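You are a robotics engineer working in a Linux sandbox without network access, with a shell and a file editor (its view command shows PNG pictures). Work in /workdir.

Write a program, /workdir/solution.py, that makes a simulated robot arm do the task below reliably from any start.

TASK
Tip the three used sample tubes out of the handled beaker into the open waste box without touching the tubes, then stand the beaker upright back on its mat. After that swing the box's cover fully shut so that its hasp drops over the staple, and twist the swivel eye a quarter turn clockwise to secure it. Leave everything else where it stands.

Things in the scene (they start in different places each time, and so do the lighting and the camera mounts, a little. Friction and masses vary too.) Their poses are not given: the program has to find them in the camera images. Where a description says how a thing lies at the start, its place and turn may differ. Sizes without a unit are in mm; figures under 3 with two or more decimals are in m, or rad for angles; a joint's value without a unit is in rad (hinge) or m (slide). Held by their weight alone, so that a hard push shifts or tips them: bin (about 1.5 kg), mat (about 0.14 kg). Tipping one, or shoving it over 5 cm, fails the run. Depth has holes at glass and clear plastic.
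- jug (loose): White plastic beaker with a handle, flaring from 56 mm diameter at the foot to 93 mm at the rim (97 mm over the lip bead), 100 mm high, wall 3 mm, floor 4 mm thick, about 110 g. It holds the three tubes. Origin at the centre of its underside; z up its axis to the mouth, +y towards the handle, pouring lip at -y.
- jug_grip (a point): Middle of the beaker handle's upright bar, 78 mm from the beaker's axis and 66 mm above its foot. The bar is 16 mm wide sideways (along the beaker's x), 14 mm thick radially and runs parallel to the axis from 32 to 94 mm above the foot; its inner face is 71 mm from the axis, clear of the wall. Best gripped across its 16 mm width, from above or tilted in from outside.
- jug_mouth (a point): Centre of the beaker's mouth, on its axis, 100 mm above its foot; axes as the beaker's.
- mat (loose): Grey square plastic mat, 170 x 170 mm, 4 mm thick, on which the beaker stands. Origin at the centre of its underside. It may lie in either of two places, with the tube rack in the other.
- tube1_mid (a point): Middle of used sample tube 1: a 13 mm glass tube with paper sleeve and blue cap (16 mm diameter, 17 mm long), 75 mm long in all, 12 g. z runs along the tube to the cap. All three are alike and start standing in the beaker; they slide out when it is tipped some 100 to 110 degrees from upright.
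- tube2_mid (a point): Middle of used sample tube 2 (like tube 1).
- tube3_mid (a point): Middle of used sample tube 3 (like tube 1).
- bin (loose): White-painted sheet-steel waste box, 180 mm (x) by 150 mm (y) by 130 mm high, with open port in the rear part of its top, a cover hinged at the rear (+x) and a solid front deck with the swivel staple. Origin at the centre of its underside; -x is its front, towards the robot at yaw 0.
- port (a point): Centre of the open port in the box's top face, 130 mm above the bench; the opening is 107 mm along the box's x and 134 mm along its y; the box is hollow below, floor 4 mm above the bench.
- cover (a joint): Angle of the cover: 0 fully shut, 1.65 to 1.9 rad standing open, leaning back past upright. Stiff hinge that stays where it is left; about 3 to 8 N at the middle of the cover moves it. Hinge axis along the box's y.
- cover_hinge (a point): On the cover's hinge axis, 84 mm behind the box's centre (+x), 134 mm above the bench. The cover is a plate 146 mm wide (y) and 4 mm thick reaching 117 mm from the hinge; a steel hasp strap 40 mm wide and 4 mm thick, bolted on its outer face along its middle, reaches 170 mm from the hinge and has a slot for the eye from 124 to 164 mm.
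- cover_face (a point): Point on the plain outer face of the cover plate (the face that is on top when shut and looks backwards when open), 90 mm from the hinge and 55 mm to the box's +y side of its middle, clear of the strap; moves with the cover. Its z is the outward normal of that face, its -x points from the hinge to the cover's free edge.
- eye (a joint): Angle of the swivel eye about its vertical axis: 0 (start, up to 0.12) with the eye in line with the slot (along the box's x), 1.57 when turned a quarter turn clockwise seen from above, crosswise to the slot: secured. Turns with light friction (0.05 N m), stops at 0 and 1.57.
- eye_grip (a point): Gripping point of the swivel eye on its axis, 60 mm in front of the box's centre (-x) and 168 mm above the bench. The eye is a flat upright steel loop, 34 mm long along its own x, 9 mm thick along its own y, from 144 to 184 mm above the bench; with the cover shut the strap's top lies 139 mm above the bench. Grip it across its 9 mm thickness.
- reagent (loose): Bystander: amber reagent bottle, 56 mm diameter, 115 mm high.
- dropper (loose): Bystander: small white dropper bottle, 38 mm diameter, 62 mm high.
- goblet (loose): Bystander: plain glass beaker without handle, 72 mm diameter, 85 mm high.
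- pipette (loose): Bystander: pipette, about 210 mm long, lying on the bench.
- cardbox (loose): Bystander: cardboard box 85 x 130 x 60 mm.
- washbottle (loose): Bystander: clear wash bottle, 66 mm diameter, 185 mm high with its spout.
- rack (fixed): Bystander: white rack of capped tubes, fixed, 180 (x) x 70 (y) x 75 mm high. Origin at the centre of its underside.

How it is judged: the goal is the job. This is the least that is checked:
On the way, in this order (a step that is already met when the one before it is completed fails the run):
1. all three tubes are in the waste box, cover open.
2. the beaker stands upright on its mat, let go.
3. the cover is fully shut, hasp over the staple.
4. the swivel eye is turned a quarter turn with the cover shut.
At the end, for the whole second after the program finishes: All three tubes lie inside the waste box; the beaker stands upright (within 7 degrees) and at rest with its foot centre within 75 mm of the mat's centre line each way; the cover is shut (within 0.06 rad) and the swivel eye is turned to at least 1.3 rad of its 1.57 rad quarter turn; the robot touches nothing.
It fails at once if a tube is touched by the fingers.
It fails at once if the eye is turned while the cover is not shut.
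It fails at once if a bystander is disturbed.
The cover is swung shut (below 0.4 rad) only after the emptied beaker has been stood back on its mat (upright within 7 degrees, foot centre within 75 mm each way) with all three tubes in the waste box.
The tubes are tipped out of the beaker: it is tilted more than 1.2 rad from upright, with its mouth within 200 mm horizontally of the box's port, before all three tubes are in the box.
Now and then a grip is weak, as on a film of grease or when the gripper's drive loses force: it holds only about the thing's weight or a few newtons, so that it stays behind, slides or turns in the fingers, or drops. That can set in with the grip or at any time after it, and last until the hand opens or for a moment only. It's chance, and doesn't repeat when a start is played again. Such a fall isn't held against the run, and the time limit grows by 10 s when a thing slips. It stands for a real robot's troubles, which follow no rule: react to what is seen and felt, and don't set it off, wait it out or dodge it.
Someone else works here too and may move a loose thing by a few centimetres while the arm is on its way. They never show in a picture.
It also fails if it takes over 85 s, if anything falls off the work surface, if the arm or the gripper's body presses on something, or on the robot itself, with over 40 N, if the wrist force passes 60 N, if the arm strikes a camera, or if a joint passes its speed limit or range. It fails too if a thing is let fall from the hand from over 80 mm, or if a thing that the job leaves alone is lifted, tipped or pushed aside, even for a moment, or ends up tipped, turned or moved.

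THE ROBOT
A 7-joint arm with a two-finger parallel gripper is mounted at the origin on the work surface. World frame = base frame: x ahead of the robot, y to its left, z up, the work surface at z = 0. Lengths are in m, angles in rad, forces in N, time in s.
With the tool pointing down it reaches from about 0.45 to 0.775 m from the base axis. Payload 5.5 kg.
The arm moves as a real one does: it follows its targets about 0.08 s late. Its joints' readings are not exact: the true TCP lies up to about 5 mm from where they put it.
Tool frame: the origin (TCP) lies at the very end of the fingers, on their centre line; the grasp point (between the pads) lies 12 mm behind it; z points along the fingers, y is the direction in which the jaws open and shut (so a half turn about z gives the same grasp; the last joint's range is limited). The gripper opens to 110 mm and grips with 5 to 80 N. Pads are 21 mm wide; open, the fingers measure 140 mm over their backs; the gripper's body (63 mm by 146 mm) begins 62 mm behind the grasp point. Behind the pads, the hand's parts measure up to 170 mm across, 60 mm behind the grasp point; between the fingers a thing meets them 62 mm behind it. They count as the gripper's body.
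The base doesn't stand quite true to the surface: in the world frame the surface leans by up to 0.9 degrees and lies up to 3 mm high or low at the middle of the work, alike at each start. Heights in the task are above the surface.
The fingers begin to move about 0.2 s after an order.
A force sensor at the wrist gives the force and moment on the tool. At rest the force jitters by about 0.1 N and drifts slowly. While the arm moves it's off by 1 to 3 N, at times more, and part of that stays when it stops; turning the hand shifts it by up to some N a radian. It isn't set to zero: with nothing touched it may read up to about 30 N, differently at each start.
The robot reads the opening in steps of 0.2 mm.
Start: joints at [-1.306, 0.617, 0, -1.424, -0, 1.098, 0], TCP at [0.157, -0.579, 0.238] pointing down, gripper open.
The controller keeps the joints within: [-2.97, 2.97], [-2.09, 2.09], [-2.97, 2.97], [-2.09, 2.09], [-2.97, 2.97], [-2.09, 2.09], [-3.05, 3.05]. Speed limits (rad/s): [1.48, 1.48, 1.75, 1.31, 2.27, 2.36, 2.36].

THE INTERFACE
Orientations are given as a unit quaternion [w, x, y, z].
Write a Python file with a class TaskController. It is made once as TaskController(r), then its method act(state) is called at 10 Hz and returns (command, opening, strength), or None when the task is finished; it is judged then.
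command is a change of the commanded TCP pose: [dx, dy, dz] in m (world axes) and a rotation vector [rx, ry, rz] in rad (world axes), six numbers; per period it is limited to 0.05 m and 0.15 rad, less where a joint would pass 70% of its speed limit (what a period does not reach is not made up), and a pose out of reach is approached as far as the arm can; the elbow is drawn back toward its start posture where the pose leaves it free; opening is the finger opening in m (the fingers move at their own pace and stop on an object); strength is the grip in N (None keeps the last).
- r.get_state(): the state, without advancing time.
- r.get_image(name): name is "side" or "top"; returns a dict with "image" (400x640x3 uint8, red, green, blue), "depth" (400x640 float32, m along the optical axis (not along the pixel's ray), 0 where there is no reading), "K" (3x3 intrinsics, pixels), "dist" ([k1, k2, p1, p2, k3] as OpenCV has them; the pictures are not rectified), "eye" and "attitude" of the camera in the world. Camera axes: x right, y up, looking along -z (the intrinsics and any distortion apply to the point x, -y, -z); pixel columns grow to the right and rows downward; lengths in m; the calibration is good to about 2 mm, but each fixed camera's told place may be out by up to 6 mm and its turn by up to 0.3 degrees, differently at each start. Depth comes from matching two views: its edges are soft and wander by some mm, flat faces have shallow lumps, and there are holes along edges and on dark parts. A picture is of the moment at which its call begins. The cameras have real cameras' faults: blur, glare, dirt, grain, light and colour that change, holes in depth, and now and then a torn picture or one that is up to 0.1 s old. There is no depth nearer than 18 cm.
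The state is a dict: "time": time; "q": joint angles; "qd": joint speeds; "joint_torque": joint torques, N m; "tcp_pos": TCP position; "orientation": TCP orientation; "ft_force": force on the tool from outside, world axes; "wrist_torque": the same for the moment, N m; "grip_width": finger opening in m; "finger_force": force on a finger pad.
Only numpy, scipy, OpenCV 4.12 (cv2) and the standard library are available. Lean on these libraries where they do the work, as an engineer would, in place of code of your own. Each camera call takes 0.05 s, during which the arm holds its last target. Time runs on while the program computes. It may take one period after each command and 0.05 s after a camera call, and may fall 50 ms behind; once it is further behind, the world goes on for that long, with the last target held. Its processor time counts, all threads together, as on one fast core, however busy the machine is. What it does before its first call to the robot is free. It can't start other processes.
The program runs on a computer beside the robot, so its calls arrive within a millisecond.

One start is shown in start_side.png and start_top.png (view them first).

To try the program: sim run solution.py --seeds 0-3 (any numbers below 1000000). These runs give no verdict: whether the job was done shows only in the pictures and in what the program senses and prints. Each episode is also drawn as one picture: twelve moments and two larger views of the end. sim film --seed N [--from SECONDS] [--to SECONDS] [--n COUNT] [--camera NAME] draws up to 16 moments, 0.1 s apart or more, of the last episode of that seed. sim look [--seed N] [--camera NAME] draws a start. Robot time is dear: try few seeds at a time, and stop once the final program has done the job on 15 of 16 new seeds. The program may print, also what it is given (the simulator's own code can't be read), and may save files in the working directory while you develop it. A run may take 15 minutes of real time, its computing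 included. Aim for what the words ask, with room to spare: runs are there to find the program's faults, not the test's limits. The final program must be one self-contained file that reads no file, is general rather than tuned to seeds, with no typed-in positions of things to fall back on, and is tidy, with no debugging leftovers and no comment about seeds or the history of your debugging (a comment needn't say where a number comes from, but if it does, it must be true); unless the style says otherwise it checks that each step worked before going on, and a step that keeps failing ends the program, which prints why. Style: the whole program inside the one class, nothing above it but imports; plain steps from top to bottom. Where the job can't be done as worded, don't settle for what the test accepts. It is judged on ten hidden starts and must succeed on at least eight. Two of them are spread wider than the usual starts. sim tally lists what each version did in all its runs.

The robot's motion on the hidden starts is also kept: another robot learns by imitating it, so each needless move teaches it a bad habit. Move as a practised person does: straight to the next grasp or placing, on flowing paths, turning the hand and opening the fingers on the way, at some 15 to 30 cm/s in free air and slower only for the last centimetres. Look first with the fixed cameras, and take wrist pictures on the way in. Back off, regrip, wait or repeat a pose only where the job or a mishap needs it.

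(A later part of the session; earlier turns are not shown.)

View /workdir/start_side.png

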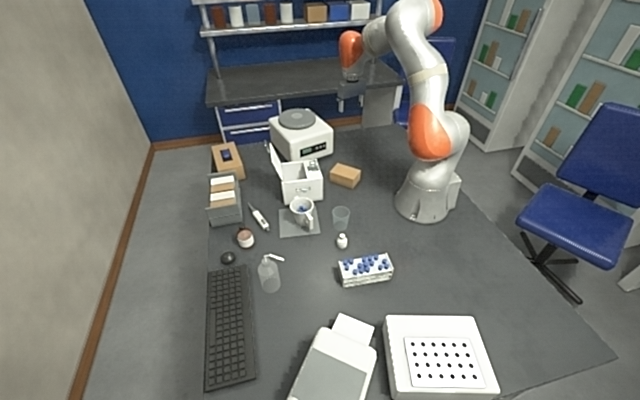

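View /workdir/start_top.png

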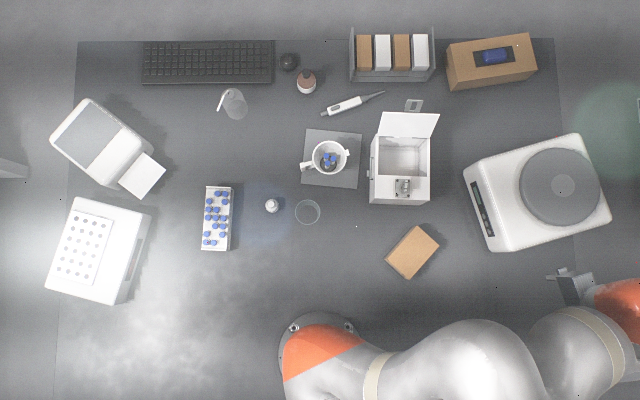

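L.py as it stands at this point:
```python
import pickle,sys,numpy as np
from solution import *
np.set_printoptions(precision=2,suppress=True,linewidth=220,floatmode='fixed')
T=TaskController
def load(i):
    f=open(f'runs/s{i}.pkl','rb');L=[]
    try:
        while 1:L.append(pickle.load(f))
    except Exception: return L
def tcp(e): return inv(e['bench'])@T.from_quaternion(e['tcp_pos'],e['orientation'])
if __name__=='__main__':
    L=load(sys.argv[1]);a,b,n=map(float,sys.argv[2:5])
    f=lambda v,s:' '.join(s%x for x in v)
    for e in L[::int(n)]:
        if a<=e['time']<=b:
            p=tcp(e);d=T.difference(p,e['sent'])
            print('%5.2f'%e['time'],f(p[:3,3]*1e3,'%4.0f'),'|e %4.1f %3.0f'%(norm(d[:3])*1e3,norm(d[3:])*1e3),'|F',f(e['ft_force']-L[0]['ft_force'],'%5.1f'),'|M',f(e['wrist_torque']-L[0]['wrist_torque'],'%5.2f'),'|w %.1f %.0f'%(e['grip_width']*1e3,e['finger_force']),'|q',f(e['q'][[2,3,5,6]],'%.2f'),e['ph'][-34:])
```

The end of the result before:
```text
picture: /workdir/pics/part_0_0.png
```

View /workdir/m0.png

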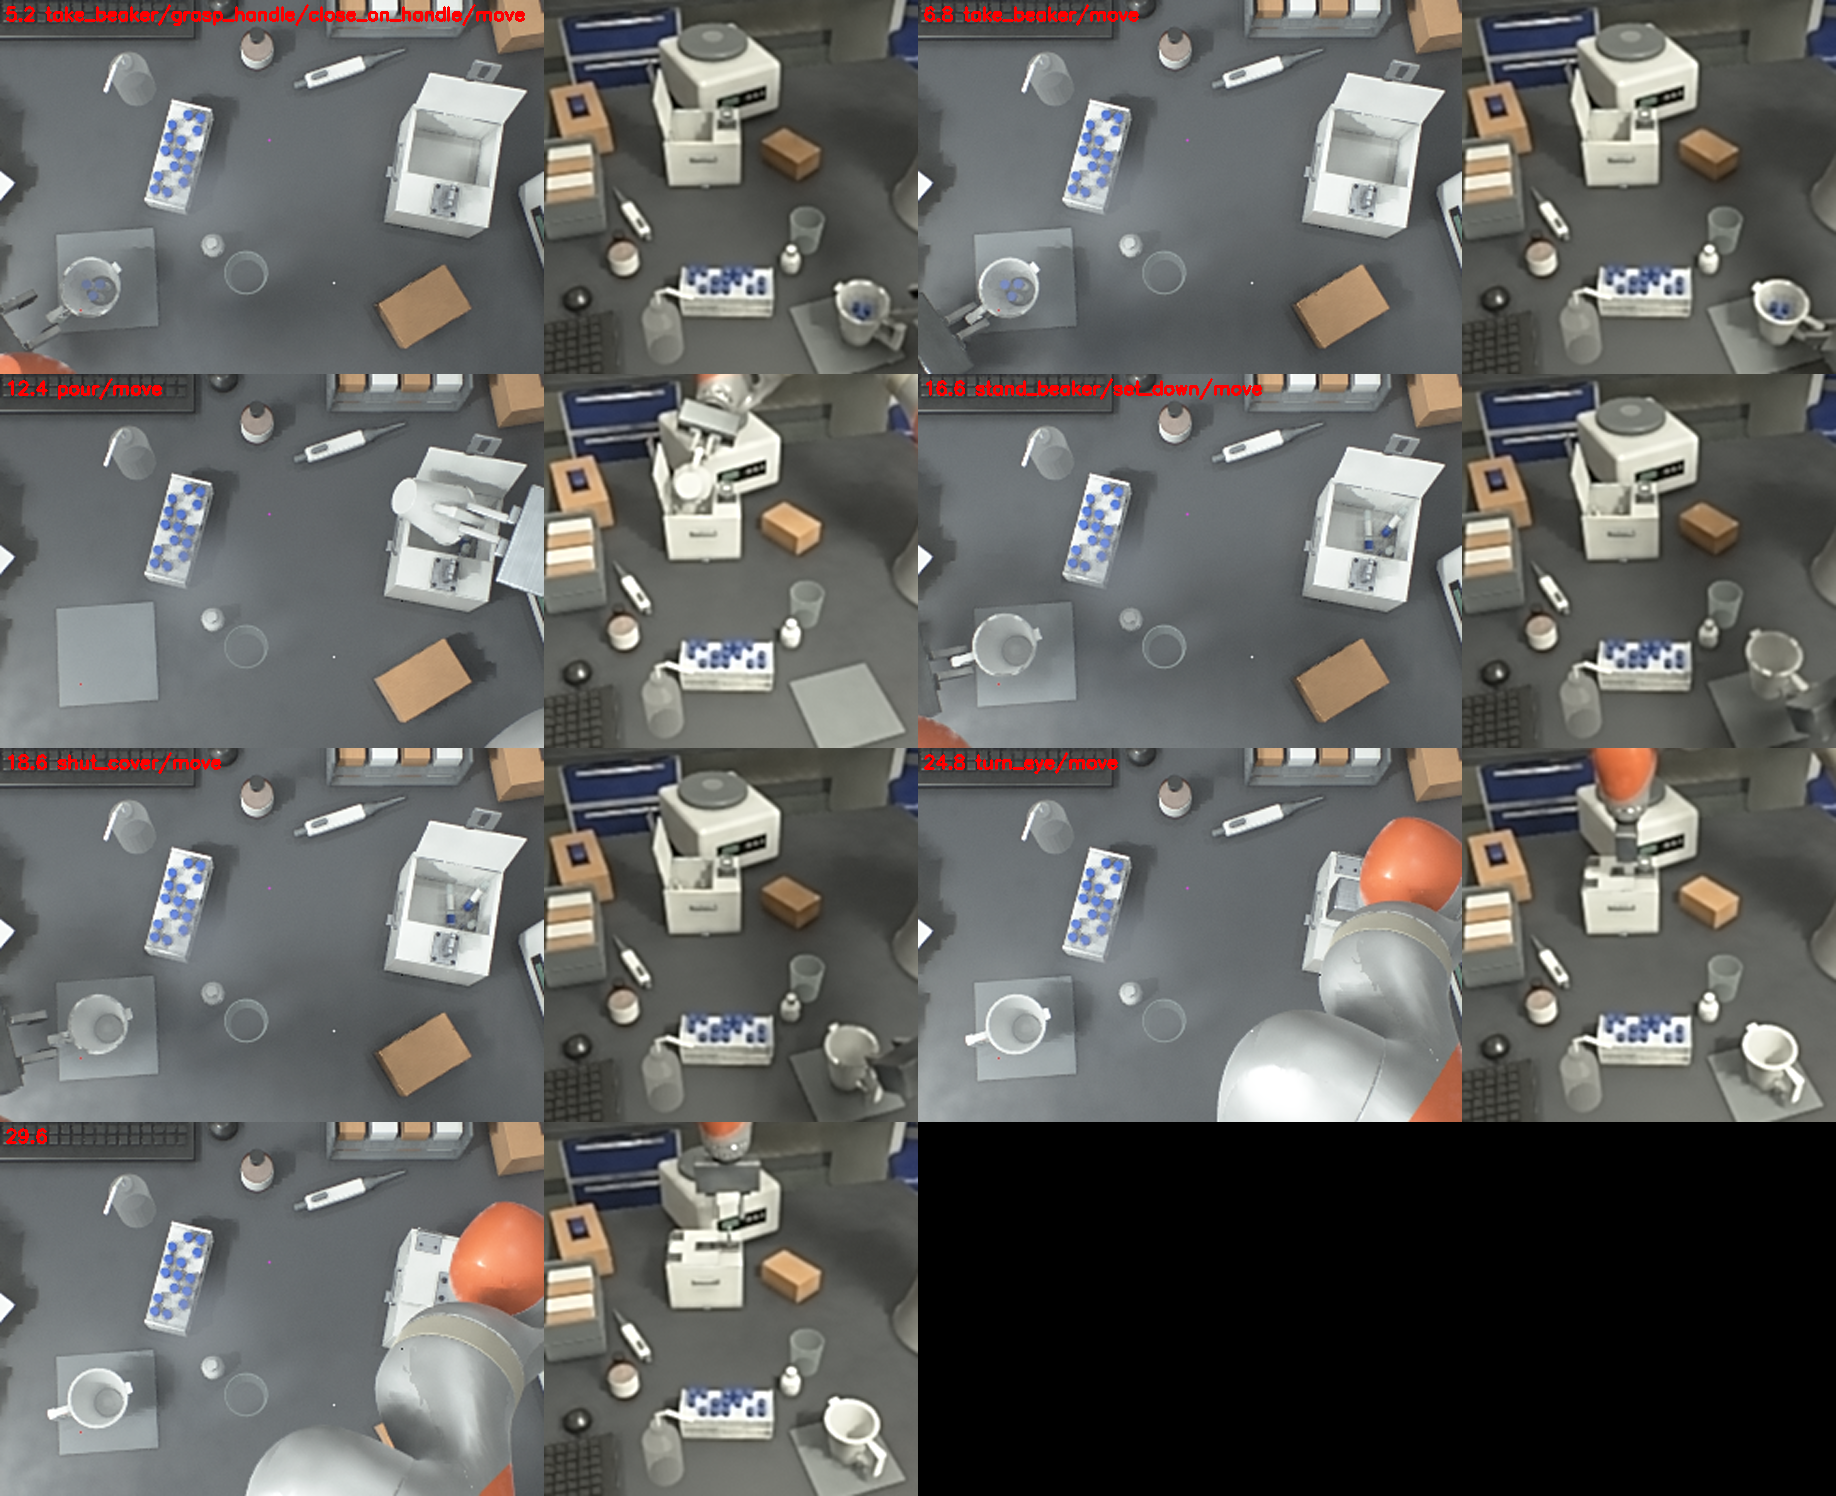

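```bash
cd /workdir; cat > a.py <<'E'
from L import *
L=load(0);c=T(None)
for e in L:
    if 23.9<e['time']<25: print('%.2f'%e['time'],tcp(e)[:3,3]*1e3,e['sent'][2,3]*1e3,e['ft_force']-L[0]['ft_force'])
D=[];V=[]
for a,b in zip(L,L[1:]):
    if b['time']>22.5: break
    c.state=b;d=T.difference(tcp(b),a['sent']);v=c.jacobian()@b['qd']
    if b['time']<20.5:D.append(d);V.append(v)
    else: print('%.1f'%b['time'],b['qd']/T.JOINT_SPEEDS,(d-.08*v)*1e3)
D=np.array(D);V=np.array(V);k=(D*V).sum()/(V*V).sum();print(k,(D-k*V).std(0)*1e3,abs(D-k*V).max(0)*1e3)
print([(round(e['time'],1),round(e['cpu'],2)) for e in L if e['cpu']>.03])
E
python3 a.py
```

```text
24.00 [ 525.14 -279.66  161.57] 148.38414167820832 [-3.71 -2.66  0.73]
24.10 [ 523.39 -279.23  152.46] 147.38414167820832 [-3.07 -1.04  0.03]
24.20 [ 522.86 -279.04  147.89] 146.38414167820832 [-3.06 -1.26  0.04]
24.30 [ 522.81 -279.05  146.55] 145.38414167820832 [-3.72 -0.88  0.72]
24.40 [ 522.80 -279.07  145.55] 144.38414167820832 [-4.12 -1.07  0.93]
24.50 [ 522.80 -279.08  144.55] 143.38414167820832 [-4.48 -1.32  0.84]
24.60 [ 522.80 -279.09  143.79] 143.78931433844386 [-10.12   2.25  22.32]
24.75 [ 522.40 -278.18  143.77] 146.28931433844386 [-0.15 -8.81 13.36]
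24.90 [ 520.13 -274.24  144.29] 151.28931433844383 [-4.38 -0.57 -0.84]
20.5 [-0.50  0.18  0.14  0.44  0.18  0.12 -0.51] [-0.99  0.99 -0.07 -0.66 -2.21 -1.14]
20.6 [-0.47  0.22  0.13  0.52  0.16  0.17 -0.49] [-1.06  0.93 -0.12 -0.45 -2.11 -1.32]
20.7 [-0.44  0.27  0.13  0.60  0.14  0.21 -0.47] [-1.15  0.93 -0.11 -0.50 -2.18 -1.25]
20.8 [-0.40  0.31  0.12  0.67  0.12  0.25 -0.43] [-1.26  1.04 -0.18 -0.62 -2.12 -1.41]
20.9 [-0.34  0.32  0.10  0.70  0.08  0.26 -0.37] [-0.53  0.02 -0.01  0.63 -0.79  0.66]
21.0 [-0.27  0.32  0.09  0.70  0.06  0.26 -0.31] [ 0.46 -1.79  0.14  2.17  1.13  3.43]
21.1 [-0.22  0.33  0.07  0.70  0.04  0.26 -0.26] [ 1.20 -2.99  0.30  3.58  2.68  5.59]
21.2 [-0.18  0.32  0.06  0.70  0.03  0.26 -0.22] [ 1.91 -4.05  0.45  4.57  3.63  7.44]
21.3 [-0.12  0.29  0.03  0.63  0.02  0.23 -0.18] [ 2.02 -4.01  0.51  4.43  3.93  7.56]
21.4 [-0.11  0.22  0.01  0.47  0.02  0.17 -0.14] [ 2.17 -4.37  0.59  4.46  4.12  7.53]
21.5 [-0.11  0.14 -0.00  0.30  0.01  0.10 -0.11] [ 2.39 -4.31  0.55  4.82  4.67  8.12]
21.6 [-0.12  0.07 -0.02  0.13  0.01  0.03 -0.09] [ 2.59 -4.43  0.62  4.90  4.89  8.14]
21.7 [-0.15  0.05 -0.02  0.09  0.01  0.02 -0.11] [ 2.80 -4.57  0.55  5.19  5.10  8.46]
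21.8 [-0.16  0.06 -0.02  0.11  0.01  0.02 -0.11] [ 3.01 -3.99  0.60  5.40  5.14  8.94]
21.9 [-0.15  0.08 -0.02  0.14  0.01  0.03 -0.11] [ 3.02 -3.93  0.60  5.41  5.14  8.92]
22.0 [-0.13  0.02 -0.01  0.02  0.01 -0.00 -0.09] [ 3.01 -3.79  0.80  5.31  5.03  8.99]
22.1 [-0.10 -0.06 -0.01 -0.14  0.01 -0.04 -0.06] [ 3.15 -3.91  0.68  5.43  5.12  9.07]
22.2 [-0.07 -0.14 -0.01 -0.31  0.01 -0.08 -0.04] [ 3.20 -4.17  0.71  5.42  5.08  9.01]
22.3 [-0.03 -0.22 -0.01 -0.45  0.01 -0.12 -0.02] [ 2.91 -4.54  0.33  5.58  6.10  8.77]
22.4 [-0.02 -0.20 -0.01 -0.41  0.01 -0.10 -0.01] [ 3.32 -5.04  0.20  5.64  5.80  8.83]
22.5 [-0.02 -0.18 -0.01 -0.38  0.01 -0.10 -0.01] [ 3.18 -5.09  0.36  5.53  5.73  8.71]
0.07432251918508871 [0.24 0.28 0.29 0.55 0.81 0.46] [0.90 0.96 0.98 2.24 4.35 1.33]
[(0.0, 0.54), (5.2, 0.06), (6.8, 0.04), (12.4, 0.09), (16.6, 0.03), (18.6, 0.1), (24.8, 0.03), (29.6, 0.04)]
```

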